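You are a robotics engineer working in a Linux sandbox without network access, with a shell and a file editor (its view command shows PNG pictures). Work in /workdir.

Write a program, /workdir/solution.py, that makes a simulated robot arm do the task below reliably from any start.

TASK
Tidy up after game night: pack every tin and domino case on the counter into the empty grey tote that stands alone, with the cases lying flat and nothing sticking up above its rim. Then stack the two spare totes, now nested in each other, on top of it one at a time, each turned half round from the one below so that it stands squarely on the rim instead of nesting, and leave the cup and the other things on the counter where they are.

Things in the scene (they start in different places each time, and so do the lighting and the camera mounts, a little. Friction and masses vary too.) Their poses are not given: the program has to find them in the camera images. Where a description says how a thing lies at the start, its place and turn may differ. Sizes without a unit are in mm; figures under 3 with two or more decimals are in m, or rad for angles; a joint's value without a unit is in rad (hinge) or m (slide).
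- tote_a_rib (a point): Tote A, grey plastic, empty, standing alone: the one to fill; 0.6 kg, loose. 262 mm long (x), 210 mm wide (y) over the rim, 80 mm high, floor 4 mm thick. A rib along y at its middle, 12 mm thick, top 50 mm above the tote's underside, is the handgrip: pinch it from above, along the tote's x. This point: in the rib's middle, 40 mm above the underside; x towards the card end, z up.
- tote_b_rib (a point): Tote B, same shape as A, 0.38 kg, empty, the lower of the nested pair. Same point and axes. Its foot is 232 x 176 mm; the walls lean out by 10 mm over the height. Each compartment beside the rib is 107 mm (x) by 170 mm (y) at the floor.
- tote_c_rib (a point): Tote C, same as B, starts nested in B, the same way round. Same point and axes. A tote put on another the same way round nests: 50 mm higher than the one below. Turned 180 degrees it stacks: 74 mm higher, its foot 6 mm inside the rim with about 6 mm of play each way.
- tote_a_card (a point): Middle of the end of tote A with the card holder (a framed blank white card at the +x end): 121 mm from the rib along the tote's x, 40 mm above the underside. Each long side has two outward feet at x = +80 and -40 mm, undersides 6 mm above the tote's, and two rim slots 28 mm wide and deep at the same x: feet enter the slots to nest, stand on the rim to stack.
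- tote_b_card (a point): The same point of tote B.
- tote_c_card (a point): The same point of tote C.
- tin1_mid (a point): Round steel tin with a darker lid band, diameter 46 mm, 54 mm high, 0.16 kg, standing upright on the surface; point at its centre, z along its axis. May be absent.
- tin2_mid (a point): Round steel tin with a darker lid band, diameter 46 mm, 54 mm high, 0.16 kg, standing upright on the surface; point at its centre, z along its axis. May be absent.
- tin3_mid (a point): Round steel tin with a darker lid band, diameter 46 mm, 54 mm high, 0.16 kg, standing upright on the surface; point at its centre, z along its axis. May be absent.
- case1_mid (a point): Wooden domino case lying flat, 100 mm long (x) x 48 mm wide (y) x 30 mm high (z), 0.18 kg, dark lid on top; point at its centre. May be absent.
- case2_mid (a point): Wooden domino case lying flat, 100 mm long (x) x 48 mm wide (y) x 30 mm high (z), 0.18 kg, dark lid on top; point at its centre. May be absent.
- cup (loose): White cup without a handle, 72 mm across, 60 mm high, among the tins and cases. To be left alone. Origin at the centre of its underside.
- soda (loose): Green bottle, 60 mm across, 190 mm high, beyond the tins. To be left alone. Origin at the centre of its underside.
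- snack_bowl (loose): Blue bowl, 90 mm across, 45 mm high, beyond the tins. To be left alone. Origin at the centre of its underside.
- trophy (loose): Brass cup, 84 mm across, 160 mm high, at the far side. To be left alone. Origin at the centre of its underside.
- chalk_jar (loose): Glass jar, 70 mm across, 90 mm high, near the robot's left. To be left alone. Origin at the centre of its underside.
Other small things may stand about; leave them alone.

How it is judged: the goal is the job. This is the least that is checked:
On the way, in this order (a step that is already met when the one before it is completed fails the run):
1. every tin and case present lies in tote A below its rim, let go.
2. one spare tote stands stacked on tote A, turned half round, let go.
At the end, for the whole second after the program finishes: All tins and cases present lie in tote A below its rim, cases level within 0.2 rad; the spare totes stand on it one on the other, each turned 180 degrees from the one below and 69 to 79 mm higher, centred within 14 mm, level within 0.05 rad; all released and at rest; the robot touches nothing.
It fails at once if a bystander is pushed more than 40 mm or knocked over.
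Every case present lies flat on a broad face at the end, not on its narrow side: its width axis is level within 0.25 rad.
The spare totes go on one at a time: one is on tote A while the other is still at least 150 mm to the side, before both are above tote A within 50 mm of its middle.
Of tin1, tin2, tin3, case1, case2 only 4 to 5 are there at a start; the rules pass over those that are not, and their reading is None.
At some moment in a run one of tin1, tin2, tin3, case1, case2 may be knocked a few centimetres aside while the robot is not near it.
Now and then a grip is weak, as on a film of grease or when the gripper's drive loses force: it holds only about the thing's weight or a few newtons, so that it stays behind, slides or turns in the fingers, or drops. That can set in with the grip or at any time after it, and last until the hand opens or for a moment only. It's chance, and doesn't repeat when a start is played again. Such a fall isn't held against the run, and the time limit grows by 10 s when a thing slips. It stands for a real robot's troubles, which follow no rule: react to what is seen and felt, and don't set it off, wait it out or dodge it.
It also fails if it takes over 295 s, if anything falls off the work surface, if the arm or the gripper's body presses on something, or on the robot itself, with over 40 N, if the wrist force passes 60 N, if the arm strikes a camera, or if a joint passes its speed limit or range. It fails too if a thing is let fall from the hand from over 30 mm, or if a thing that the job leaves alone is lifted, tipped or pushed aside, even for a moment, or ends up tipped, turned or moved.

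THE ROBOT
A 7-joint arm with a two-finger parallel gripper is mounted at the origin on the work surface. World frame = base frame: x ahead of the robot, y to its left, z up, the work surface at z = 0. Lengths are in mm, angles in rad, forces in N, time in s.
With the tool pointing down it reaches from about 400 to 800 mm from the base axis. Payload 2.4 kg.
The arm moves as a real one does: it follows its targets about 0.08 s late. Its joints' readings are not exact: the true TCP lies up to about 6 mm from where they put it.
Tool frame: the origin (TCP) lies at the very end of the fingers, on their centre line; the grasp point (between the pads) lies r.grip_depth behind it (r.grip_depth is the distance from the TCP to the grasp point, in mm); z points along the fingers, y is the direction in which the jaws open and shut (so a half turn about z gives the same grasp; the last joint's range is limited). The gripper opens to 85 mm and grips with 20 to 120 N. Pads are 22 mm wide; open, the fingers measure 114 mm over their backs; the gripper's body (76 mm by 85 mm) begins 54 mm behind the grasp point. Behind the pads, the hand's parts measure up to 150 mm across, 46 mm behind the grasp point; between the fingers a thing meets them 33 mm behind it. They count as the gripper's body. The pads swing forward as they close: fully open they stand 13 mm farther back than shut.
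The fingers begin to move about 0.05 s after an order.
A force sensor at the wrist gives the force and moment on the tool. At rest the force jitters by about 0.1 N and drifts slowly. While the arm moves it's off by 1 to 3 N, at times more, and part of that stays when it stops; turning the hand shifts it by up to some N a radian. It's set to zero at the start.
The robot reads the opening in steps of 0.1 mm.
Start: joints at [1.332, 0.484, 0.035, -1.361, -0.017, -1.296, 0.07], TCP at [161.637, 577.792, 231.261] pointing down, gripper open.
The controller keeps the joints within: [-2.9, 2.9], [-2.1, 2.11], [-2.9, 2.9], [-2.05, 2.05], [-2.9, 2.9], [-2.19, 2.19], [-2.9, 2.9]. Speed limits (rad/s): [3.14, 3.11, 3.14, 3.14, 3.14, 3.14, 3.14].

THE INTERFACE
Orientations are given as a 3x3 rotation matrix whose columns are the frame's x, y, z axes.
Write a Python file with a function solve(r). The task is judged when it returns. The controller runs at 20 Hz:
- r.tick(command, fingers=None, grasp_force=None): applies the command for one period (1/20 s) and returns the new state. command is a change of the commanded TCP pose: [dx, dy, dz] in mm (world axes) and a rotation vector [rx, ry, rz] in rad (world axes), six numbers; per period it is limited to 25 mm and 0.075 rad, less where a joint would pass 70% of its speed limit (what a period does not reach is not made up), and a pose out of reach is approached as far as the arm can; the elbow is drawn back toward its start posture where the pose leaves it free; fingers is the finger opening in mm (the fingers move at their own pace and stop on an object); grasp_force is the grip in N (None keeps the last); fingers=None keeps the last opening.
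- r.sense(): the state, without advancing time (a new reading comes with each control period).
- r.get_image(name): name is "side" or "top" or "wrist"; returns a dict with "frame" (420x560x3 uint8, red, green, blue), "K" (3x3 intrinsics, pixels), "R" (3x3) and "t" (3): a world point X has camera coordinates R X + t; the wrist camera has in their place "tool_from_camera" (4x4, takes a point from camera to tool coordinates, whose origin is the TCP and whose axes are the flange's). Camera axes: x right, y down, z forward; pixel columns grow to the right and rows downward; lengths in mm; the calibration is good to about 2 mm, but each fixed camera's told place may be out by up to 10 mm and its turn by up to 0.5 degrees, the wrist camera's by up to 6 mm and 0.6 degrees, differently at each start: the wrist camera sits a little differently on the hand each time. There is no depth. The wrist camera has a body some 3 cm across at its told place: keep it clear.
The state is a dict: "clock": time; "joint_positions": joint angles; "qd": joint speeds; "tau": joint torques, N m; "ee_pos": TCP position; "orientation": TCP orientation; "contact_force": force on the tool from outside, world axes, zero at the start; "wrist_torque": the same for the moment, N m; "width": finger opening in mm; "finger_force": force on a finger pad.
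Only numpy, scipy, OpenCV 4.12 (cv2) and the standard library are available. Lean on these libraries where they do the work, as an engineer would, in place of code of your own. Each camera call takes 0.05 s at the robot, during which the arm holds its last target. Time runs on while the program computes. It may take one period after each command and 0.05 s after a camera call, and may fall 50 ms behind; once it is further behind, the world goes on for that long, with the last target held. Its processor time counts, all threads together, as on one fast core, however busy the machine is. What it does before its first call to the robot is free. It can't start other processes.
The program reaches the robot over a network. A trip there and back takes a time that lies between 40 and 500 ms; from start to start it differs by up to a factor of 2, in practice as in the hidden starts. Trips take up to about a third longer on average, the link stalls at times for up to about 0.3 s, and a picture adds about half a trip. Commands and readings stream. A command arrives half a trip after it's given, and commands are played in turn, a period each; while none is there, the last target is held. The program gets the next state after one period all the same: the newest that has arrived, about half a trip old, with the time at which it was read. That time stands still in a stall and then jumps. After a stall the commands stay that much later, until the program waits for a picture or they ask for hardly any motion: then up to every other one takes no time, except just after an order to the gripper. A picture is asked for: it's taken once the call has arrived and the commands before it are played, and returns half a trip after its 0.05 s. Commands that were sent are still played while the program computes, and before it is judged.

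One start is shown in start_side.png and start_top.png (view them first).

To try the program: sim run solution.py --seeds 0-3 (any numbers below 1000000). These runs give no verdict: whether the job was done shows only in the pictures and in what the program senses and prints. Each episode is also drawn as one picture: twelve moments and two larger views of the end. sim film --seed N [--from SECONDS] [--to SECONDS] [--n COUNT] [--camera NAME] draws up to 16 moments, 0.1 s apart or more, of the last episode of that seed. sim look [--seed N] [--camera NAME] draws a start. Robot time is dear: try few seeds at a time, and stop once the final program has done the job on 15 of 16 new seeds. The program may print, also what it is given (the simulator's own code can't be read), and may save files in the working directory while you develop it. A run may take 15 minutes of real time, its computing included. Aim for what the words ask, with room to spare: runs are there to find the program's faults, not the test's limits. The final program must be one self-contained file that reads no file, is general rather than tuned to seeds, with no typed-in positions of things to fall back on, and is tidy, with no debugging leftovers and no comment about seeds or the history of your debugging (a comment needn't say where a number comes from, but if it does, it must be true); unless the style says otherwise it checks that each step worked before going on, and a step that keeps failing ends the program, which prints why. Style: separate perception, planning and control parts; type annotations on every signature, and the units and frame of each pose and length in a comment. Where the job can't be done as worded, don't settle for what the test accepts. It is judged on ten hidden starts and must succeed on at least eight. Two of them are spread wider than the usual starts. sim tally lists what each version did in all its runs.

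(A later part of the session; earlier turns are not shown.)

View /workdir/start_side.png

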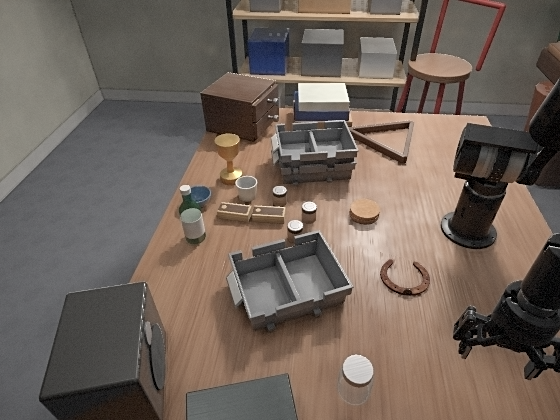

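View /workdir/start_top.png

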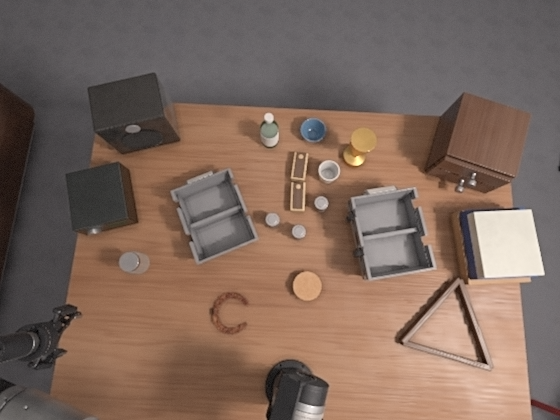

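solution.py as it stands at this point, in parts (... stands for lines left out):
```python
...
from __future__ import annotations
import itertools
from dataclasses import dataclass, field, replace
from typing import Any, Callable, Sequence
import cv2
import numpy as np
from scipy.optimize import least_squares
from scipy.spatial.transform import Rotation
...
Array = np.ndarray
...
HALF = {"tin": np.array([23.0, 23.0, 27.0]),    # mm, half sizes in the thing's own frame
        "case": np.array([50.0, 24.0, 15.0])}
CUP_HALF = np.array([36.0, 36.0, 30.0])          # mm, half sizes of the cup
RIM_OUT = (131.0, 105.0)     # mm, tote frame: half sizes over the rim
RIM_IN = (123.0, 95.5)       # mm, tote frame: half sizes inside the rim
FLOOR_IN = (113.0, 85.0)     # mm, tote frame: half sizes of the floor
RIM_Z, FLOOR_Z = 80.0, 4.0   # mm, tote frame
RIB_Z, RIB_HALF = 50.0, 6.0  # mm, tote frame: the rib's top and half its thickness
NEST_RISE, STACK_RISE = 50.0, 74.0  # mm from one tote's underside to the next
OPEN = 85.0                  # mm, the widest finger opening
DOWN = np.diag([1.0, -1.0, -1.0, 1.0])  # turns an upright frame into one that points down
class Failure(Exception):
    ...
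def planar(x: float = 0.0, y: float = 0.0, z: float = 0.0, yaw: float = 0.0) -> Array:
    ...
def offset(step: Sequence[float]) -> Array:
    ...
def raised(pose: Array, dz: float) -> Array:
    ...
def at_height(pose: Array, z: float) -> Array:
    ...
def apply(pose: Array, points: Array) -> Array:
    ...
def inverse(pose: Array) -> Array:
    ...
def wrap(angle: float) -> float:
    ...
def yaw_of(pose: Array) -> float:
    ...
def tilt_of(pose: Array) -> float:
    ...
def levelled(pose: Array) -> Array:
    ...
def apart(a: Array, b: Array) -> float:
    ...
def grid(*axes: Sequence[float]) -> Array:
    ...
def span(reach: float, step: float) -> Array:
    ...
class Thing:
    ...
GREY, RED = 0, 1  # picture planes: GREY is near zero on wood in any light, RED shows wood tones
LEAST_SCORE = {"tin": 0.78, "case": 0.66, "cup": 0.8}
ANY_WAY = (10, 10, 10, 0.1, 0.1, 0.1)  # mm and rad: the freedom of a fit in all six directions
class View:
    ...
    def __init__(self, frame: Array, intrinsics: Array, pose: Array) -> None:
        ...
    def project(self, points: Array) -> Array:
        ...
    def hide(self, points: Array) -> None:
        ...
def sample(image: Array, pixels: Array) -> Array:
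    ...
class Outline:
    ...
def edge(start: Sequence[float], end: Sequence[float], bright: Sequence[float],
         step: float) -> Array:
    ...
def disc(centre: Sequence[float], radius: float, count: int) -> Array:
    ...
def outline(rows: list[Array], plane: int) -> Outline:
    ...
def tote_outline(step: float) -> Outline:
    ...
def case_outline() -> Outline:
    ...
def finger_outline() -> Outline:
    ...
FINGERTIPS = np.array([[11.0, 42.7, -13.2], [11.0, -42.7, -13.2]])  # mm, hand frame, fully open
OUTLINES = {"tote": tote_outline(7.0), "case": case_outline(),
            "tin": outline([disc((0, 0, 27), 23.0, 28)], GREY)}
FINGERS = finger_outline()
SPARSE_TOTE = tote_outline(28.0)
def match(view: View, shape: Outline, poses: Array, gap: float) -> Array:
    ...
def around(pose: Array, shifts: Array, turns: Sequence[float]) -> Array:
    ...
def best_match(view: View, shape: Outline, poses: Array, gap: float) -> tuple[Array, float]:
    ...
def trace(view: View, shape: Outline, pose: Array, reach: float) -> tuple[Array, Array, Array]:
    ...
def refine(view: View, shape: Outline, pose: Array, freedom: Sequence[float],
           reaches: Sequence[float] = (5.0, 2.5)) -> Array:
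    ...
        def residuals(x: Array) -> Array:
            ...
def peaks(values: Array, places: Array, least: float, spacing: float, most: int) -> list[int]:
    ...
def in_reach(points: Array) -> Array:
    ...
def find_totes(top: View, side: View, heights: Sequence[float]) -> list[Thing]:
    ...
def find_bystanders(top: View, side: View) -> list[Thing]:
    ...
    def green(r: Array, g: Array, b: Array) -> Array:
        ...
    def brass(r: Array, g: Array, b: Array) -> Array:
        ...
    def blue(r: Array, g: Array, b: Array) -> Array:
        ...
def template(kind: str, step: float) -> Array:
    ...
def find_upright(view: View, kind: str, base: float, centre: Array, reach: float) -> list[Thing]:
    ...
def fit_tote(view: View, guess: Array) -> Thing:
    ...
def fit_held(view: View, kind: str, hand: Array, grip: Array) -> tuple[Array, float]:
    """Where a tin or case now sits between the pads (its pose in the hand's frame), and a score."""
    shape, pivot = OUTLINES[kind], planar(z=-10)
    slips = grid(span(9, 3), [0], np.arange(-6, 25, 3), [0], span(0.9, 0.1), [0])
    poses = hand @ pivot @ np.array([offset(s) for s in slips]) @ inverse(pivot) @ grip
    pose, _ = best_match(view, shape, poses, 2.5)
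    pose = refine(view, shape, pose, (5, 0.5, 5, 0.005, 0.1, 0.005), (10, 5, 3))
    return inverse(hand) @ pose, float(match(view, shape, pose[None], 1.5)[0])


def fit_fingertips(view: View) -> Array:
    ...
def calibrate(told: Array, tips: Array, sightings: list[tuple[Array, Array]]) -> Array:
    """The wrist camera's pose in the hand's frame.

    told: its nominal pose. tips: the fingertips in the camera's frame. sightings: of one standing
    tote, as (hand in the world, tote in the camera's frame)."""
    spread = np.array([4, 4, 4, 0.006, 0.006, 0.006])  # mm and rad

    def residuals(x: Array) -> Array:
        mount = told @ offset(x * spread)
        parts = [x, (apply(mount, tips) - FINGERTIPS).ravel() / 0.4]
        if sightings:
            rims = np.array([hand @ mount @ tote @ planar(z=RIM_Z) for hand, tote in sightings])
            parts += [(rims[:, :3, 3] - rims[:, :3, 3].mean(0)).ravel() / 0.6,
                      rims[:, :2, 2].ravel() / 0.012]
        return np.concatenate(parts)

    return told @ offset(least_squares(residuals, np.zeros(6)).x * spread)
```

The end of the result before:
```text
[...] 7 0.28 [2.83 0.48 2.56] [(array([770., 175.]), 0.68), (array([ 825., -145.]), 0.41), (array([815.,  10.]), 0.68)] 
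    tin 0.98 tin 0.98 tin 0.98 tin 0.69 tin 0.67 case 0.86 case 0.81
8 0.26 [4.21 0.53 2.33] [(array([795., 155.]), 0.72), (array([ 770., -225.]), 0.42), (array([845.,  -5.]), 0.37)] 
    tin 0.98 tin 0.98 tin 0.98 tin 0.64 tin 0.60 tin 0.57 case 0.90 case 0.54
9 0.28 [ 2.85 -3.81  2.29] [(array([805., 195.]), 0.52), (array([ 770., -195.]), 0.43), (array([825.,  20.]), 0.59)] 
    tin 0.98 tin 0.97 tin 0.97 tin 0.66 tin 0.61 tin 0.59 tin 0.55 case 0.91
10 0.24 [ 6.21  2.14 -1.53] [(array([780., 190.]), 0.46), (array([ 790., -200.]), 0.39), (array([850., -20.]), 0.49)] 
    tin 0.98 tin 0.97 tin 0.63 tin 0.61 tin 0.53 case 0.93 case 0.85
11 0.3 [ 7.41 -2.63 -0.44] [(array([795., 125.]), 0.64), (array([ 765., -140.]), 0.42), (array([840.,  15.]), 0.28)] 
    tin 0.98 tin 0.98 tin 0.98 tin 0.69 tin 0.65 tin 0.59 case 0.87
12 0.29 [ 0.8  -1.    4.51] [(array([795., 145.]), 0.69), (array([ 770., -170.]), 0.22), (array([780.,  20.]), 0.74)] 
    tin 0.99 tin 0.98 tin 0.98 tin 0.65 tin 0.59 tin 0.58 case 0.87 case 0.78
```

```bash
cd /workdir; sed -i 's/LEAST_SCORE = .*/LEAST_SCORE = {"tin": 0.8, "case": 0.68, "cup": 0.8, "tote": 0.45}/' src/1_percep.py
cat > src/2_plan.py <<'E'
# ======================================================================================
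# Planning
# ======================================================================================

GRIP_HEIGHT = {"tin": 26.0, "case": 11.0, "tote": 22.0}  # mm from a thing's underside to the TCP
APPROACH_GAP, RELEASE_GAP = 14.0, 7.0  # mm of finger opening beyond a thing's width


def finger_points(width: float) -> Array:
    """Points on the +y finger and its linkage (mm, hand frame) at an opening in mm."""
    retreat = 57.2 - np.sqrt(57.5 ** 2 - (width / 2 - 5.7) ** 2)  # the pads swing on a link
    back = np.arange(0, 101, 5.0)
    thick = np.interp(back, [0, 10, 15, 47, 100], [8, 8, 14.5, 32, 70 - width / 2])
    broad = np.interp(back, [0, 20, 50, 70], [11, 11, 14, 20])
    return np.vstack([np.c_[x * broad, width / 2 + y * thick, -retreat - back]
                      for x, y in ((-1, 0), (1, 0), (-1, 1), (0, 1), (1, 1))])


def hand_points(width: float) -> Array:
    """Points on the fingers, the body, the wrist and the camera (mm, hand frame)."""
    finger = finger_points(width)
    wrist = [disc((0, 0, z), 50, 12)[:, :3] for z in (-73, -110, -150, -190)]
    camera = grid([55, 80, 105], [-30, -7, 16], [-120, -165])
    return np.vstack([finger, finger * [1, -1, 1], camera, *wrist])


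def body_points(thing: Thing) -> Array:
    """Points on a thing's outside (mm, its own frame)."""
    if thing.kind == "tote":
        return grid(np.linspace(-131, 155, 12), np.linspace(-105, 105, 9), [0, 40, 80])
    x, y, z = thing.half
    if thing.kind == "case":
        return grid(np.linspace(-x, x, 11), np.linspace(-y, y, 5), [-z, 0, z])
    return np.vstack([disc((0, 0, level), x, 20)[:, :3] for level in (-z, 0, z)])


def distance(thing: Thing, points: Array) -> Array:
    """Distance in mm from world points to a thing, negative inside it."""
    def solid(*gaps: Array) -> Array:
        return np.linalg.norm(np.maximum(gaps, 0), axis=0) + np.minimum(np.max(gaps, axis=0), 0)

    x, y, z = np.moveaxis(apply(inverse(thing.pose), points), -1, 0)
    if thing.kind == "tote":
        lean = np.clip(z / RIM_Z, 0, 1) * (RIM_IN[0] - FLOOR_IN[0])
        inside = np.minimum(FLOOR_IN[0] - abs(x), FLOOR_IN[1] - abs(y)) + lean
        outside = solid(abs(x) - RIM_OUT[0], abs(y) - RIM_OUT[1])
        return np.min([solid(np.maximum(inside, outside), z - RIM_Z),                # walls
                       solid(np.maximum(abs(x) - RIB_HALF, outside), z - RIB_Z),     # rib
                       solid(abs(x - 145) - 15, abs(y) - 55, z - RIM_Z)], axis=0)    # card holder
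    if thing.kind == "case":
        return solid(abs(x) - thing.half[0], abs(y) - thing.half[1], abs(z) - thing.half[2])
    return solid(np.hypot(x, y) - thing.half[0], abs(z) - thing.half[2])


def clearance(points: Array, obstacles: Sequence[Thing]) -> float:
    """The least distance in mm from world points to any obstacle."""
    return min((float(distance(o, points).min()) for o in obstacles), default=np.inf)


def wrist_turn(hand: Array) -> float:
    """The hand's turn from the outward direction: about minus the last joint's angle."""
    return wrap(yaw_of(hand) - np.arctan2(hand[1, 3], hand[0, 3]))


def turn_cost(hand: Array, before: Array) -> float:
    """Grows with the turn of the wrist between two hand poses, and steeply near its limit."""
    turn = wrist_turn(hand)
    return abs(turn - wrist_turn(before)) + 6 * max(abs(turn) - 2.1, 0)


def path(start: Array, goal: Array, shares: Array) -> list[Array]:
    """Hand poses at shares (0 to 1) of the way, on an arc about the base, within the wrist's range."""
    def polar(hand: Array) -> Array:
        x, y, z = hand[:3, 3]
        lean = Rotation.from_matrix((inverse(levelled(hand) @ DOWN) @ hand)[:3, :3]).as_rotvec()
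        return np.r_[np.hypot(x, y), np.arctan2(y, x), z, wrist_turn(hand), lean]

    first, last = polar(start), polar(goal)
    return [planar(yaw=p[1]) @ planar(p[0], 0, p[2], p[3]) @ DOWN @ offset([0, 0, 0, *p[4:]])
            for p in first + np.outer(shares, last - first)]


def swept(waypoints: Sequence[Array], points: Array) -> Array:
    """World points that hand-frame points (mm) pass on the way through the waypoints."""
    return np.vstack([apply(hand, points) for a, b in zip(waypoints, waypoints[1:])
                      for hand in path(a, b, np.linspace(0, 1, 18))])


def plan_route(start: Array, goal: Array, points: Array, obstacles: Sequence[Thing]) -> list[Array]:
    """Waypoints that keep hand-frame points clear: direct, by way of the robot's side, or above."""
    wanted = min(20.0, *(clearance(apply(end, points), obstacles) - 1 for end in (start, goal)))
    high = max(start[2, 3], goal[2, 3])
    drawn_in = at_height(start, high)
    drawn_in[:2, 3] *= 1 - 80 / np.linalg.norm(drawn_in[:2, 3])
    routes = [[goal], [at_height(start, high), at_height(goal, high), goal], [drawn_in, goal]]
    routes += [[at_height(start, high + dz), at_height(goal, high + dz), goal] for dz in (60, 130)]
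    gaps = []
    for route in routes:
        gaps.append(clearance(swept([start, *route], points), obstacles))
        if gaps[-1] >= wanted:
            break
    return routes[int(np.argmax(gaps))]


@dataclass
class Grasp:
    hand: Array    # world
    grip: Array    # the thing's pose in the hand's frame
    width: float   # mm, the thing's size between the pads
    room: float    # mm between the opened hand and the nearest other thing


def upright_size(pose: Array, half: Array) -> float:
    """How far in mm a box of these half sizes reaches above and below its centre."""
    return float(abs(pose[2, :3]) @ half)


def plan_grasp(item: Thing, obstacles: Sequence[Thing], near: Array) -> Grasp:
    """The grasp from above with room for the hand, and the least turn from the hand pose near."""
    round_top = item.kind == "tin" and tilt_of(item.pose) < 0.8
    options = []
    for turn in np.arange(0, 2 * np.pi, np.pi / 12 if round_top else np.pi):
        own = item.pose @ planar(yaw=turn) if round_top else item.pose
        jaw = 1 if abs(own[2, 1]) < 0.7 else 2  # the thing's axis along which the jaws close
        across = own[:3, jaw] * (1 if round_top else np.cos(turn))
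        up = max({0, 1, 2} - {jaw}, key=lambda i: abs(own[2, i]))
        ahead = -own[:3, up] * np.sign(own[2, up])
        depth = item.half[up] - max(GRIP_HEIGHT["case"], 2 * item.half[up] - 28)
        depth = 12.0 if item.kind == "tin" and not round_top else depth
        hand = np.eye(4)
        hand[:3] = np.c_[np.cross(across, ahead), across, ahead, own[:3, 3] + depth * ahead]
        width = 2 * item.half[jaw]
        room = clearance(apply(hand, hand_points(width + APPROACH_GAP)), obstacles)
        options.append(Grasp(hand, inverse(hand) @ own, width, room))
    return max(options, key=lambda g: min(g.room, 18) - 1.5 * turn_cost(g.hand, near))


def layout(tins: int, cases: int) -> list[Thing]:
    """A place on the floor for every item (poses in the tote's frame), in the order of filling."""
    def place(kind: str, x: float, y: float, yaw: float = np.pi / 2) -> Thing:
        return Thing(kind, planar(x, y, FLOOR_Z + HALF[kind][2], yaw), HALF[kind])

    if tins > 2 and cases > 1:  # one case lies crosswise, with a tin on either side
        return [place("case", 59.7, 0, 0.0), place("case", -60, -28), place("tin", -58, 55),
                place("tin", 58, 55), place("tin", 58, -55)]
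    if cases > 1:
        return [place("case", 60, -28), place("case", -60, -28), place("tin", -58, 55),
                place("tin", 58, 55)]
    return [place("case", -60, -28), place("tin", -58, 55), place("tin", 58, 42),
            place("tin", 58, -42)]


def plan_release(item: Thing, grasp: Grasp, place: Array, obstacles: Sequence[Thing],
                 near: Array) -> tuple[Array, float]:
    """The hand pose that sets an item down, and the room in mm round the hand and the item.

    place: a level pose on the floor, with y along the jaws."""
    own = DOWN @ grasp.grip
    lift = planar(z=upright_size(own, item.half) - own[2, 3])
    points = np.vstack([hand_points(grasp.width + RELEASE_GAP), apply(grasp.grip, body_points(item))])
    hands = [place @ planar(yaw=turn) @ lift @ DOWN for turn in (0, np.pi)]
    return max(((hand, clearance(apply(hand, points), obstacles)) for hand in hands),
               key=lambda option: min(option[1], 15) - 0.5 * turn_cost(option[0], near))


def rib_grips() -> list[Array]:
    """The two hand poses, in a tote's frame, that pinch the middle of its rib."""
    return [planar(z=GRIP_HEIGHT["tote"], yaw=turn) @ DOWN for turn in (np.pi / 2, -np.pi / 2)]


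def plan_tote_route(start: Array, goal: Array, points: Array,
                    obstacles: Sequence[Thing]) -> list[Array]:
    """Waypoints for a hand with a tote, which is turned only over the open middle of the counter."""
    routes = []
    for radius in (520, 480, 440):
        vias = []
        for via, end in zip(path(start, goal, np.array([0.3, 0.7])), (start, goal)):
            x, y = via[:2, 3] * min(radius / np.linalg.norm(via[:2, 3]), 1)
            drift = wrap(np.arctan2(end[1, 3], end[0, 3]) - np.arctan2(y, x))
            turn = np.clip(wrist_turn(end) + drift, -2.8, 2.8)
            vias.append(planar(x, y, via[2, 3], np.arctan2(y, x) + turn) @ DOWN)
        routes.append([*vias, goal])
    return max(routes, key=lambda r: min(clearance(swept([start, *r], points), obstacles), 40))


def is_stacked(upper: Array, lower: Array) -> bool:
    """Whether a tote stands squarely in the rim of another, turned half round."""
    error = inverse(levelled(lower) @ planar(z=STACK_RISE + RIM_Z, yaw=np.pi)) @ upper @ planar(z=RIM_Z)
    return bool(np.all(abs(error[:3, 3]) < (9, 9, 2.5)) and abs(yaw_of(error)) < 0.08
                and tilt_of(error) < 0.025)


E
cat > src/3_control.py <<'E'
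# ======================================================================================
# Control
# ======================================================================================

PERIOD = 0.05      # s
TURN_SPEED = 1.25  # rad/s
RAMP = 0.4         # s to reach full speed


class Dropped(Exception):
    """The fingers have closed on nothing: what they held is gone."""


class Arm:
    """Smooth moves, moves that stop on contact, and the gripper."""

    def __init__(self, robot: Any) -> None:
        self.robot = robot
        self.state = robot.sense()
        self.target = self.pose()  # the commanded hand pose
        self.held_width = 0.0      # mm between the pads while they hold something

    def pose(self) -> Array:
        """The hand pose as the joints report it."""
        pose = np.eye(4)
        pose[:3, :3], pose[:3, 3] = self.state["orientation"], self.state["ee_pos"]
        return pose

    def step(self, target: Array, fingers: float | None = None, force: float | None = None) -> None:
        turn = Rotation.from_matrix(target[:3, :3] @ self.target[:3, :3].T).as_rotvec()
        self.state = self.robot.tick(np.r_[target[:3, 3] - self.target[:3, 3], turn], fingers, force)
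        self.target = target
        if self.state["width"] < self.held_width - 6:
            self.held_width = 0.0
            raise Dropped

    def steps_to(self, goal: Array, speed: float) -> list[Array]:
        """One hand pose a period, at up to speed mm/s, with a soft start and stop."""
        length = np.linalg.norm(goal[:3, 3] - self.target[:3, 3])
        turns = wrist_turn(self.target), wrist_turn(goal)
        swing = wrap(yaw_of(goal) - turns[1] - yaw_of(self.target) + turns[0])
        angle = max(abs(turns[1] - turns[0] + swing), abs(turns[1] - turns[0]))
        angle += 2 * np.linalg.norm(goal[:3, 2] - self.target[:3, 2])
        if length < 0.05 and angle < 1e-4:
            return []
        cruise = max(length / speed, angle / (TURN_SPEED if max(np.abs(turns)) < 2.8 else 0.6))
        ramp = RAMP if speed > 100 else RAMP / 3
        pace = np.convolve(np.ones(int(cruise / PERIOD) + 1), np.hanning(int(ramp / PERIOD) + 5)[1:-1])
        return path(self.target, goal, np.cumsum(pace) / pace.sum())

    def move(self, goal: Array, speed: float = 350.0) -> None:
        for target in self.steps_to(goal, speed):
            self.step(target)

    def wait(self) -> None:
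        """Holds the target until the arm has come to rest."""
        calm = 0
        for count in range(50):
            self.step(self.target)
            arrived = np.linalg.norm(self.pose()[:3, 3] - self.target[:3, 3]) < 2 or count > 16
            calm = calm + 1 if arrived and abs(self.state["qd"]).max() < 0.015 else 0
            if calm >= 3:
                return

    def settle(self) -> None:
        """Comes to rest in free air, and makes up what the controller left out on the way."""
        goal = self.target
        for _ in range(3):
            self.wait()
            self.target = self.pose()
            error = inverse(goal) @ self.target
            if np.linalg.norm(error[:3, 3]) < 2.5 and np.trace(error) > 4 - 0.01 ** 2:
                return
            self.move(goal, 150)

    def push(self) -> float:
        """The upward force on the hand, N."""
        return float(self.state["contact_force"][2])

    def feel(self, legs: Sequence[tuple[Array, float]], limit: float) -> bool:
        """Moves through (goal, speed) legs unless the push grows by limit N; true if it did."""
        rest = self.push()
        for goal, speed in [*legs, (None, 0.0)]:
            for target in [self.target] * 6 if goal is None else self.steps_to(goal, speed):
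                self.step(target)
                if self.push() - rest > limit:
                    self.step(at_height(self.target, self.pose()[2, 3]))
                    self.wait()
                    return True
        return False

    def fingers(self, width: float, force: float | None = None) -> float:
        """Drives the fingers towards width mm and returns the opening at which they stop."""
        self.held_width = 0.0
        self.step(self.target, width, force)
        start = since = self.state["clock"]
        first = last = self.state["width"]
        while self.state["clock"] - start < 2.5:
            self.step(self.target)
            now, opening = self.state["clock"], self.state["width"]
            if abs(opening - last) > 0.25:
                since, last = now, opening
            begun = abs(opening - first) > 1 or now - start > 1
            if abs(opening - width) < 1 or (begun and now - since > 0.22):
                break
        return float(self.state["width"])

    def grip(self, width: float, force: float) -> bool:
        """Closes on a thing width mm across; true if the opening agrees."""
        opening = self.fingers(0.0, force)
        if abs(opening - width) > 4:
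            return False
        self.held_width = opening
        return True


class Cameras:
    """Takes calibrated views."""

    def __init__(self, robot: Any, arm: Arm) -> None:
        self.robot, self.arm = robot, arm
        image = robot.get_image("wrist")
        self.told = np.asarray(image["tool_from_camera"], float)
        self.tips = fit_fingertips(View(image["frame"], image["K"], self.told))
        self.mount = calibrate(self.told, self.tips, [])  # the wrist camera in the hand's frame

    def fixed(self, name: str) -> View:
        image = self.robot.get_image(name)
        from_world = np.vstack([np.c_[image["R"], image["t"]], [0, 0, 0, 1]])
        return View(image["frame"], image["K"], inverse(from_world))

    def wrist(self) -> View:
        self.arm.settle()
        image = self.robot.get_image("wrist")
        self.arm.state = self.robot.sense()
        hand = self.arm.pose()
        view = View(image["frame"], image["K"], hand @ self.mount)
        for side in (1, -1):
            finger = apply(hand, finger_points(self.arm.state["width"]) * [1, side, 1])
            for part in np.split(finger.reshape(5, -1, 3), [8], axis=1):
                view.hide(part.reshape(-1, 3))
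        return view


E
cat > src/4_task.py <<'E'
# ======================================================================================
# The job
# ======================================================================================

ITEM_FORCE, TOTE_FORCE = 25.0, 40.0  # N
VIEW_HEIGHT = 135.0   # mm from a tote's rim up to the TCP while the wrist camera looks at it
HOVER = 105.0         # mm from a grasp up to where the wrist camera checks it
CARRY_SPEED = 250.0   # mm/s
TIME_LIMIT = 290.0    # s


class Job:
    """Keeps track of the scene and works through the task, checking each step."""

    def __init__(self, robot: Any) -> None:
        self.arm = Arm(robot)
        self.cameras = Cameras(robot, self.arm)
        top, side = self.cameras.fixed("top"), self.cameras.fixed("side")
        totes = sorted(find_totes(top, side, (0.0, NEST_RISE))[:2], key=lambda t: t.pose[2, 3])
        if len(totes) < 2:
            raise Failure("the lone tote and the nested pair are not both in view")
        self.tote, self.spare = totes  # the tote to fill or stack on, and the next one to fetch
        self.bystanders = find_bystanders(top, side)
        cups = find_upright(top, "cup", 0.0, self.middle(), 300)
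        self.bystanders += [c for c in cups if self.stands_free(c)][:1]
        self.loose: list[Thing] = []   # items on the counter
        self.packed: list[Thing] = []  # items in the tote
        self.count = {"tin": 0, "case": 0}

    def say(self, text: str) -> None:
        print(f"{self.arm.state['clock']:6.1f} s  {text}")

    # ---- The scene ----

    def middle(self) -> Array:
        """World xy in mm of the middle of the counter between the totes."""
        return (self.tote.pose[:2, 3] + self.spare.pose[:2, 3]) / 2 * 1.1

    def counter_height(self, pose: Array) -> float:
        """The counter's height in mm near a pose, as the arm's inexact joint readings put it."""
        weights = apart(pose, self.spare.pose), apart(pose, self.tote.pose)
        heights = self.tote.pose[2, 3], self.spare.pose[2, 3] - NEST_RISE
        return float(np.average(heights, weights=weights))

    def fixtures(self) -> list[Thing]:
        return [self.tote, self.spare, *self.bystanders]

    def obstacles(self, but: Thing | None = None) -> list[Thing]:
        return [t for t in self.fixtures() + self.loose + self.packed if t is not but]

    def stands_free(self, thing: Thing) -> bool:
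        """Whether a sighting lies on the open counter, not on a tote or a bystander."""
        return (not any(over(thing, tote) for tote in (self.tote, self.spare))
                and clearance(thing.pose[None, :3, 3], self.fixtures()) > 5)

    def travel(self, goal: Array, load: Array | None = None, but: Thing | None = None) -> None:
        """Moves the hand to a pose round the obstacles; load: held points, mm in the hand's frame."""
        points = hand_points(self.arm.held_width or OPEN)
        points = points if load is None else np.vstack([points, load])
        for waypoint in plan_route(self.arm.target, goal, points, self.obstacles(but)):
            self.arm.move(waypoint, 350.0 if load is None else CARRY_SPEED)

    def look_at_tote(self, tote: Thing, grip: Array | None = None) -> tuple[Array, View]:
        """Measures a tote's pose from above, with the hand turned as in grip (tote frame)."""
        guess = tote.pose
        self.arm.step(self.arm.target, OPEN)
        for _ in range(3):
            hands = [levelled(guess) @ at_height(g, RIM_Z + VIEW_HEIGHT)
                     for g in (rib_grips() if grip is None else [grip])]
            self.travel(min(hands, key=lambda hand: turn_cost(hand, self.arm.target)))
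            view = self.cameras.wrist()
            found = fit_tote(view, guess)
            DEBUG("tote", found, view)
            if found.score > LEAST_SCORE["tote"]:
                if apart(found.pose, guess) < 20:
                    return found.pose, view
                guess = found.pose
        raise Failure("the wrist camera cannot make out the tote")

    def survey(self) -> None:
        """Measures both totes, and calibrates the wrist camera on the lone one."""
        spare, spare_view = self.look_at_tote(self.spare)
        spare_hand, sightings = self.arm.pose(), []
        for grip in sorted(rib_grips(), key=lambda g: turn_cost(self.tote.pose @ g, spare_hand)):
            turn = wrist_turn(self.tote.pose @ grip)
            pose, view = self.look_at_tote(self.tote, planar(yaw=np.clip(turn, -2.6, 2.6) - turn) @ grip)
            sightings.append((self.arm.pose(), inverse(view.pose) @ pose))
            self.tote.pose = standing(pose)
        old = self.cameras.mount
        self.cameras.mount = calibrate(self.cameras.told, self.cameras.tips, sightings)
        DEBUG("cal", (old - self.cameras.told)[:3, 3], (self.cameras.mount - self.cameras.told)[:3, 2:].T.ravel(), (apply(self.cameras.mount, self.cameras.tips) - FINGERTIPS).ravel(), [(h @ self.cameras.mount @ t @ planar(z=80))[:3, 3] for h, t in sightings])
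        self.spare.pose = standing(spare_hand @ self.cameras.mount @ inverse(spare_view.pose) @ spare)
        if abs(self.spare.pose[2, 3] - self.tote.pose[2, 3] - NEST_RISE) > 15:
            raise Failure("the totes are not one alone and two nested")

    # ---- Packing ----

    def take_stock(self) -> None:
        """Looks into the tote with the wrist camera, and over the counter with the top one."""
        pose, view = self.look_at_tote(self.tote)
        self.tote.pose = standing(pose)
        floor = self.tote.pose[2, 3] + FLOOR_Z
        self.packed = [t for t in find_items(view, floor, pose[:2, 3], 125) if over(t, self.tote)]
        top = self.cameras.fixed("top")
        self.loose = [t for t in find_items(top, 0.0, self.middle(), 300) if self.stands_free(t)]
        for item in self.loose:
            item.pose = raised(item.pose, self.counter_height(item.pose))
        DEBUG("stock", [(t.kind, round(t.score, 2), (inverse(self.tote.pose) @ t.pose)[:3, 3]) for t in self.packed], [(t.kind, round(t.score, 2), t.pose[:2, 3]) for t in self.loose])
        for kind in self.count:
            seen = sum(t.kind == kind for t in self.loose + self.packed)
            self.count[kind] = max(self.count[kind], seen)

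    def places(self) -> list[Thing]:
        """The layout in the world."""
        return [replace(place, pose=self.tote.pose @ place.pose)
                for place in layout(self.count["tin"], self.count["case"])]

    def find_place(self, item: Thing, grasp: Grasp) -> Array | None:
        """The hand pose that sets the item down in the first place of the layout that is ready."""
        others = [t for t in self.packed if t is not item]
        empty = [p for p in self.places() if not any(fills(t, p) for t in others)]
        for place in (p for p in empty if p.kind == item.kind):
            if any(p.kind == "case" and 0 < apart(p.pose, place.pose) < 70 for p in empty):
                continue  # the fingers need this place while they lay that case down
            floor = at_height(place.pose, self.tote.pose[2, 3] + FLOOR_Z)
            hand, room = plan_release(item, grasp, floor, others + self.bystanders, grasp.hand)
            if room > 1:
                return hand
        return None

    def choose_item(self) -> Thing:
        """The item to move next: one that has a place, and the most room for the fingers."""
        options = []
        for item in self.loose:
            grasp = plan_grasp(item, self.obstacles(item), self.arm.target)
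            if self.find_place(item, grasp) is not None:
                options.append((min(grasp.room, 8) + 2 * (item.kind == "case"), item))
        if not options:
            raise Failure("there is no room in the tote for what is left")
        return max(options, key=lambda option: option[0])[1]

    def aim(self, item: Thing) -> Grasp | None:
        """Hovers over an item until the wrist camera confirms a grasp; None if it is not there."""
        grasp = plan_grasp(item, self.obstacles(item), self.arm.target)
        for _ in range(3):
            hover = raised(grasp.hand, HOVER)
            self.travel(hover)
            view = self.cameras.wrist()
            base = item.pose[2, 3] - item.half[2]
            seen = find_items(view, base, item.pose[:2, 3], 100)
            DEBUG("aim", item.pose[:3, 3], [(t.kind, round(t.score, 2), t.pose[:3, 3]) for t in seen])
            same = [t for t in seen if t.kind == item.kind and apart(t.pose, item.pose) < 70]
            if not same:
                return None
            item.pose = min(same, key=lambda t: apart(t.pose, item.pose)).pose
            for other, fresh in itertools.product(self.loose, seen):
                if other.kind == fresh.kind and apart(other.pose, fresh.pose) < 30:
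                    other.pose = fresh.pose
            grasp = plan_grasp(item, self.obstacles(item), self.arm.target)
            if apart(grasp.hand, hover) < 25 and abs(wrist_turn(grasp.hand) - wrist_turn(hover)) < 0.6:
                return grasp
        return None

    def let_go(self, width: float, rise: float) -> None:
        """Opens the fingers to width mm and draws the hand up by rise mm."""
        self.arm.fingers(width)
        self.arm.move(raised(self.arm.target, rise), 200)

    def take(self, hand: Array, width: float, gap: float, force: float) -> bool:
        """Goes down to a hand pose and grips a thing width mm across; backs off if that fails."""
        arm, start = self.arm, self.arm.target
        arm.step(arm.target, width + gap)
        arm.move(hand @ planar(z=-65), 250)
        arm.settle()
        blocked = arm.feel([(hand, 70.0)], 8.0)
        if not blocked and arm.grip(width, force):
            DEBUG("grip", arm.state["width"], arm.state["finger_force"], arm.state["contact_force"])
            return True
        self.say("the fingers met something" if blocked else "the grip missed")
        self.let_go(width + gap, start[2, 3] - arm.target[2, 3])
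        return False

    def set_down(self, hand: Array, doubt: float, entry: Sequence[Array] = ()) -> float:
        """Lowers the load through the entry poses, slowly for the last doubt mm, until it rests.

        Returns how far in mm the hand stopped above the planned pose."""
        legs = [(pose, 60.0) for pose in [*entry, raised(hand, doubt)]]
        touched = self.arm.feel([*legs, (raised(hand, -3), 12.0)], 5.0)
        DEBUG("down", touched, (self.arm.pose() - hand)[:3, 3], self.arm.state["contact_force"])
        return float(self.arm.pose()[2, 3] - hand[2, 3])

    def pack_item(self, item: Thing) -> None:
        """Tries once to move an item to its place in the tote."""
        arm = self.arm
        grasp = self.aim(item)
        release = None if grasp is None else self.find_place(item, grasp)
        if grasp is None or release is None:
            return
        DEBUG("grasp", item.kind, grasp.room, wrist_turn(grasp.hand), wrist_turn(release))
        if not self.take(grasp.hand, grasp.width, APPROACH_GAP, ITEM_FORCE):
            return
        carry = release[2, 3] + RIM_Z + 15
        arm.move(at_height(grasp.hand, carry), 200)
        view = self.cameras.wrist()
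        grip, score = fit_held(view, item.kind, arm.pose(), grasp.grip)
        DEBUG("held", score, (grip - grasp.grip)[:3, 3], tilt_of(grip), arm.state["contact_force"])
        entry = release.copy()
        outward = np.sign((inverse(self.tote.pose) @ release)[0, 3]) * self.tote.pose[:3, 0]
        entry[:3, 3] += 3 * outward
        self.travel(at_height(entry, carry), apply(grip, body_points(item)), item)
        view = self.cameras.wrist()
        grip, score = fit_held(view, item.kind, arm.pose(), grasp.grip)
        DEBUG("held", score, (grip - grasp.grip)[:3, 3], tilt_of(grip), arm.state["contact_force"])
        self.set_down(release, 5, [raised(entry, 38)])
        self.let_go(grasp.width + RELEASE_GAP, 90)

    def pack(self) -> None:
        for _ in range(14):
            self.take_stock()
            if not self.loose:
                return
            item = self.choose_item()
            self.say(f"{len(self.packed)} packed, {len(self.loose)} to go: fetching a {item.kind}")
            try:
                self.pack_item(item)
            except Dropped:
                self.say(f"the {item.kind} slipped out of the fingers")
                self.arm.move(raised(self.arm.target, 60))
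        raise Failure("packing keeps failing")

    # ---- Stacking ----

    def move_tote(self) -> None:
        """Tries once to put the spare tote on the stack, turned half round."""
        arm = self.arm
        goal = self.tote.pose @ planar(z=STACK_RISE, yaw=np.pi)
        grip = min(rib_grips(), key=lambda g: max(abs(wrist_turn(self.spare.pose @ g)),
                                                  abs(wrist_turn(goal @ g))))
        pose, _ = self.look_at_tote(self.spare, grip)
        self.spare.pose = standing(pose)
        if not self.take(self.spare.pose @ grip, 2 * RIB_HALF, 28, TOTE_FORCE):
            return
        above = raised(goal @ grip, 32)
        arm.move(at_height(arm.target, above[2, 3]), 120)
        self.cameras.wrist()
        DEBUG("lifted", arm.state["contact_force"], arm.state["wrist_torque"])
        load = apply(inverse(grip), body_points(self.spare))
        for waypoint in plan_tote_route(arm.target, above, load, self.bystanders):
            arm.move(waypoint, CARRY_SPEED)
        self.cameras.wrist()
        self.set_down(goal @ grip, 20)
        self.spare.pose = goal
        self.let_go(40, 90)

    def stack(self) -> None:
        for _ in range(2):
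            below = Thing("tote", raised(self.spare.pose, -NEST_RISE))
            self.say("fetching a spare tote")
            try:
                self.move_tote()
            except Dropped:
                self.say("the tote slipped out of the fingers")
                self.arm.move(raised(self.arm.target, 100))
                self.cameras.wrist()
                return
            pose, _ = self.look_at_tote(self.spare)
            DEBUG("stacked", is_stacked(pose, self.tote.pose), (inverse(self.tote.pose) @ standing(pose))[:3, 3], wrap(yaw_of(pose) - yaw_of(self.tote.pose) + np.pi))
            self.tote, self.spare = Thing("tote", standing(pose)), below


def solve(r: Any) -> None:
    try:
        job = Job(r)
        job.survey()
        job.pack()
        job.stack()
        job.say("done: everything is packed and the totes are stacked")
    except Failure as failure:
        print(f"giving up: {failure}")
E
cat >> src/2_plan.py <<'E'
def standing(tote: Array) -> Array:
    """A measured tote pose, made level about the middle of its rim if it is nearly so."""
    return tote if tilt_of(tote) > 0.025 else raised(levelled(tote @ planar(z=RIM_Z)), -RIM_Z)


def over(thing: Thing, tote: Thing) -> bool:
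    """Whether a thing's centre lies within a tote's outline, seen from above."""
    return bool(np.all(abs((inverse(tote.pose) @ thing.pose)[:2, 3]) < RIM_OUT))


def fills(item: Thing, place: Thing) -> bool:
    return item.kind == place.kind and apart(item.pose, place.pose) < 14


E
cat >> src/1_percep.py <<'E'
def find_items(view: View, base: float, centre: Array, reach: float) -> list[Thing]:
    """Upright tins and flat cases, as in find_upright; of two that overlap, the better match."""
    found: list[Thing] = []
    sightings = [t for kind in HALF for t in find_upright(view, kind, base, centre, reach)]
    for thing in sorted(sightings, key=lambda t: -t.score):
        if clearance(apply(thing.pose, body_points(thing)), found) > -7:
            found.append(thing)
    return found


E
cat > devtail.py <<'E'

import pickle as _p, os as _os
np.set_printoptions(precision=2,suppress=True,linewidth=250,legacy='1.25')
_L={'img':[],'log':[],'dbg':[]}
def DEBUG(tag,*a):
    t=_L['log'][-1][1]['clock'] if _L['log'] else 0
    if tag=='tote':
        f=a[0];print('  %.1f tote img%d'%(t,len(_L['img'])-1),round(f.score,2),(f.pose@planar(z=80))[:3,3],round(yaw_of(f.pose),3),'tilt',f.pose[:2,2]*1000);_L['dbg'].append((len(_L['img'])-1,f.pose,a[1].pose));return
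    print('  %.1f'%t,tag,'i%d'%(len(_L['img'])-1),*[round(float(x),3) if isinstance(x,(float,np.floating)) else x for x in a])
class _R:
    def __init__(s,r):s.r=r;s.grip_depth=r.grip_depth
    def sense(s):return s.r.sense()
    def tick(s,c,f=None,g=None):
        st=s.r.tick(c,f,g);_L['log'].append((f,st));return st
    def get_image(s,n):
        im=s.r.get_image(n);_L['img'].append((n,im,s.r.sense()));return im
_solve=solve
def solve(r):
    try:_solve(_R(r))
    finally:
        k='%d'%abs(_L['img'][1][1]['t'][0]*1000);print('KEY',k);_p.dump(_L,open(f'd/r_{k}.pkl','wb'))
E
cat > go.sh <<'E'
cat src/*.py devtail.py $2 > dev.py; sim run dev.py --seeds $1 | tee -a all.log
E
time sh go.sh 2
```

```text
seed 2: ran (191.21 s, 5.24 s of it while the program computed)
  peaks (forces smoothed over 0.04 s; joint_speed as a share of its limit): {'wrist_N': 24.79, 'joint_speed': 0.37}
  printed:
      3.2 tote img3 0.87 [565.72 328.26 123.05] -2.987 tilt [8.72 2.73]
      8.2 tote img4 0.87 [ 532.12 -258.75   73.41] -0.398 tilt [-6.43  5.23]
      14.0 tote img5 0.89 [ 530.78 -262.26   73.76] -0.398 tilt [0.86 4.69]
      14.0 cal i5 [ 7.16 -1.96  0.45] [-0.01 -0.   -0.    8.06 -1.94  1.09] [-0.3   0.03 -0.1  -0.15  0.03  0.09] [array([ 531.55, -260.13,   73.53]), array([ 531.33, -260.93,   73.83])]
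      17.4 tote img6 0.89 [ 531.29 -260.92   73.87] -0.398 tilt [-2.72 -5.76]
      17.4 stock i7 [] [('tin', 0.97, array([542.59,  70.31])), ('tin', 0.96, array([622.41,  89.41])), ('tin', 0.96, array([712.85,  57.63])), ('case', 0.92, array([592.86,   1.93])), ('case', 0.87, array([487.29, -19.15]))]
      17.7 s  0 packed, 5 to go: fetching a case
      22.9 aim i8 [487.29 -19.15   8.58] [('tin', 0.98, array([533.1 ,  69.34,  20.58])), ('case', 0.87, array([474.87, -20.34,   8.58]))]
      22.9 grasp i8 case 27.754 0.11 0.053
      27.4 grip i8 47.538 26.978 [-2.18 -0.51  4.02]
      28.8 held i9 0.797 [ 1.04 -0.2  -4.83] 0.054 [-0.76 -0.39 -1.67]
      33.1 held i10 0.84 [ 2.05 -0.07 -4.71] 0.014 [-0.95 -0.39 -2.06]
      36.5 down i10 True [ 0.17 -0.14 -1.39] [-3.71  1.53 10.35]
      42.1 tote img11 0.9 [ 531.35 -261.04   73.81] -0.398 tilt [-2.55 -6.86]
      42.1 stock i12 [('case', 0.81, array([61.88,  0.84, 19.  ]))] [('tin', 0.97, array([542.43,  70.22])), ('tin', 0.96, array([622.43,  89.32])), ('tin', 0.96, array([712.88,  57.7 ])), ('case', 0.93, array([592.57,   1.85]))]
      42.3 s  1 packed, 4 to go: fetching a tin
      47.2 aim i13 [542.43  70.22  20.45] [('tin', 0.99, array([532.31,  68.49,  20.45])), ('tin', 0.99, array([612.27,  87.44,  20.45])), ('case', 0.88, array([580.04,  -0.21,   8.45]))]
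      47.2 grasp i13 tin 19.697 -0.618 -1.608
      52.7 grip i13 45.828 4.357 [-1.4  -0.43 -0.51]
      53.3 s  the tin slipped out of the fingers
      58.2 tote img14 0.9 [ 531.34 -261.11   73.9 ] -0.398 tilt [-2.24 -6.02]
      58.2 stock i15 [('case', 0.81, array([61.96,  0.92, 19.  ]))] [('tin', 0.96, array([712.83,  57.53])), ('tin', 0.96, array([622.34,  89.34])), ('tin', 0.93, array([542.24,  70.96])), ('case', 0.8, array([569.53,  31.59]))]
      58.5 s  1 packed, 4 to go: fetching a tin
      61.9 aim i16 [712.83  57.53  20.5 ] [('tin', 0.98, array([701.86,  55.81,  20.5 ]))]
      61.9 grasp i16 tin 22.513 -1.376 -1.609
      65.3 grip i16 45.258 25.962 [-1.47  0.35 -1.56]
      66.6 held i17 0.904 [-5.59  0.23  6.67] 0.035 [-1.48  0.22 -1.6 ]
      72.0 held i18 0.905 [-6.73  1.08  7.8 ] 0.04 [-1.29  0.79 -0.99]
      75.3 down i18 False [ 0.1  -0.08 -3.  ] [-1.14  0.77  2.27]
      78.0 tote img19 0.89 [ 531.12 -261.     73.62] -0.398 tilt [-2.03 -7.33]
      78.0 stock i20 [('tin', 0.98, array([-57.08,  57.3 ,  31.  ])), ('case', 0.81, array([61.86,  0.82, 19.  ]))] [('tin', 0.96, array([622.45,  89.28])), ('tin', 0.92, array([542.41,  70.77])), ('case', 0.8, array([569.58,  31.6 ]))]
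      78.3 s  2 packed, 3 to go: fetching a tin
      80.9 aim i21 [622.45  89.28  20.35] [('tin', 0.98, array([530.29,  70.7 ,  20.35])), ('tin', 0.98, array([610.87,  87.36,  20.35]))]
      80.9 grasp i21 tin 18.003 -2.244 -1.602
      84.1 grip i21 45.258 25.994 [-0.68  0.74  0.84]
      85.4 held i22 0.905 [-6.4   1.45  7.15] 0.04 [-1.32  0.94 -1.12]
      89.2 held i23 0.905 [-5.77  1.4   6.66] 0.038 [-1.63  1.01 -1.28]
      92.3 down i23 True [-0.02 -0.65 -0.44] [-2.7   2.15  7.89]
      94.8 tote img24 0.89 [ 531.34 -260.9    73.79] -0.398 tilt [-2.33 -6.91]
      94.8 stock i25 [('tin', 0.98, array([59.  , 55.46, 31.  ])), ('tin', 0.98, array([-57.12,  57.31,  31.  ])), ('case', 0.78, array([61.81,  0.81, 19.  ]))] [('tin', 0.92, array([542.36,  70.69])), ('case', 0.83, array([569.4 ,  31.57]))]
      95.0 s  3 packed, 2 to go: fetching a tin
      99.7 aim i26 [542.36  70.69  20.43] [('tin', 0.98, array([530.86,  70.98,  20.43])), ('case', 0.83, array([556.98,  29.45,   8.43]))]
      99.7 grasp i26 tin 12.042 -1.401 -1.434
      104.4 grip i26 45.258 26.021 [-1.85  0.42 -1.4 ]
      105.8 held i27 0.905 [-2.76  0.43  2.87] 0.033 [-1.62  0.64 -1.58]
      112.1 held i28 0.682 [0.87 1.09 0.29] 0.06 [-1.24  0.59 -1.83]
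      115.4 down i28 True [ 0.16 -0.21 -1.48] [-2.84  2.65  9.04]
      117.9 tote img29 0.89 [ 531.16 -261.04   73.73] -0.398 tilt [-2.2  -7.34]
      117.9 stock i30 [('tin', 0.98, array([58.99, 55.39, 31.  ])), ('tin', 0.98, array([-57.06,  57.32,  31.  ])), ('tin', 0.92, array([ 58.88, -55.29,  31.  ])), ('case', 0.78, array([61.86,  0.87, 19.  ]))] [('case', 0.93, array([569.35,  31.63]))]
     118.1 s  4 packed, 1 to go: fetching a case
      123.6 aim i31 [569.35  31.63   8.44] [('case', 0.94, array([556.93,  30.16,   8.44]))]
      123.6 grasp i31 case 109.797 0.237 1.688
      129.2 grip i31 47.424 27.422 [-0.51 -0.65 -1.67]
      130.5 held i32 0.757 [ 0.55 -0.19 -5.29] 0.066 [-0.43 -0.55 -1.73]
      134.9 held i33 0.809 [ 1.11 -0.25 -5.12] 0.048 [ 0.23 -0.02 -1.41]
      138.0 down i33 True [ 0.16 -0.11 -0.33] [-1.76  3.46 23.8 ]
      140.4 tote img34 0.88 [ 531.83 -259.93   73.46] -0.398 tilt [ 0.33 13.88]
      140.4 stock i35 [('tin', 0.95, array([-56.85,  56.16,  31.  ])), ('tin', 0.94, array([59.1 , 54.94, 31.  ])), ('tin', 0.87, array([ 59.1 , -55.74,  31.  ])), ('case', 0.83, array([-59.26, -28.03,  19.  ])), ('case', 0.79, array([62.13, -0.27, 19.  ]))] []
     140.6 s  fetching a spare tote
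      145.9 tote img36 0.86 [565.92 326.57 123.18] -2.988 tilt [ 8.43 11.36]
      150.0 grip i36 11.4 40.974 [-0.31  0.21 -4.31]
      151.3 lifted i37 [ 0.1   0.06 -4.45] [0.01 0.01 0.01]
      160.7 down i38 True [ 0.24 -0.2  -0.3 ] [-2.23  1.39  5.24]
      163.2 tote img39 0.85 [ 533.17 -260.65  147.72] 2.743 tilt [7.98 7.44]
      163.2 stacked i39 True [ 1.51 -0.14 74.26] -0.0
     163.4 s  fetching a spare tote
      168.2 tote img40 0.86 [565.94 326.43  73.39] -2.987 tilt [ 7.8  11.04]
      172.1 grip i40 11.4 40.89 [-0.01  0.5  -3.01]
      174.3 lifted i41 [ 0.09  0.43 -3.16] [0.01 0.01 0.01]
      187.1 down i42 True [ 0.36 -0.23 -0.63] [-2.32  1.66  6.29]
      189.5 tote img43 0.89 [ 535.72 -258.55  221.89] -0.397 tilt [-5.06 -7.9 ]
      189.5 stacked i43 True [-1.53 -2.92 74.17] 0.001
     189.6 s  done: everything is packed and the totes are stacked
    KEY 115453
seed 2 drawn, picture: /workdir/pics/film_15_2.png
1 run

real	4m33.264s
user	0m0.042s
sys	0m0.027s
```

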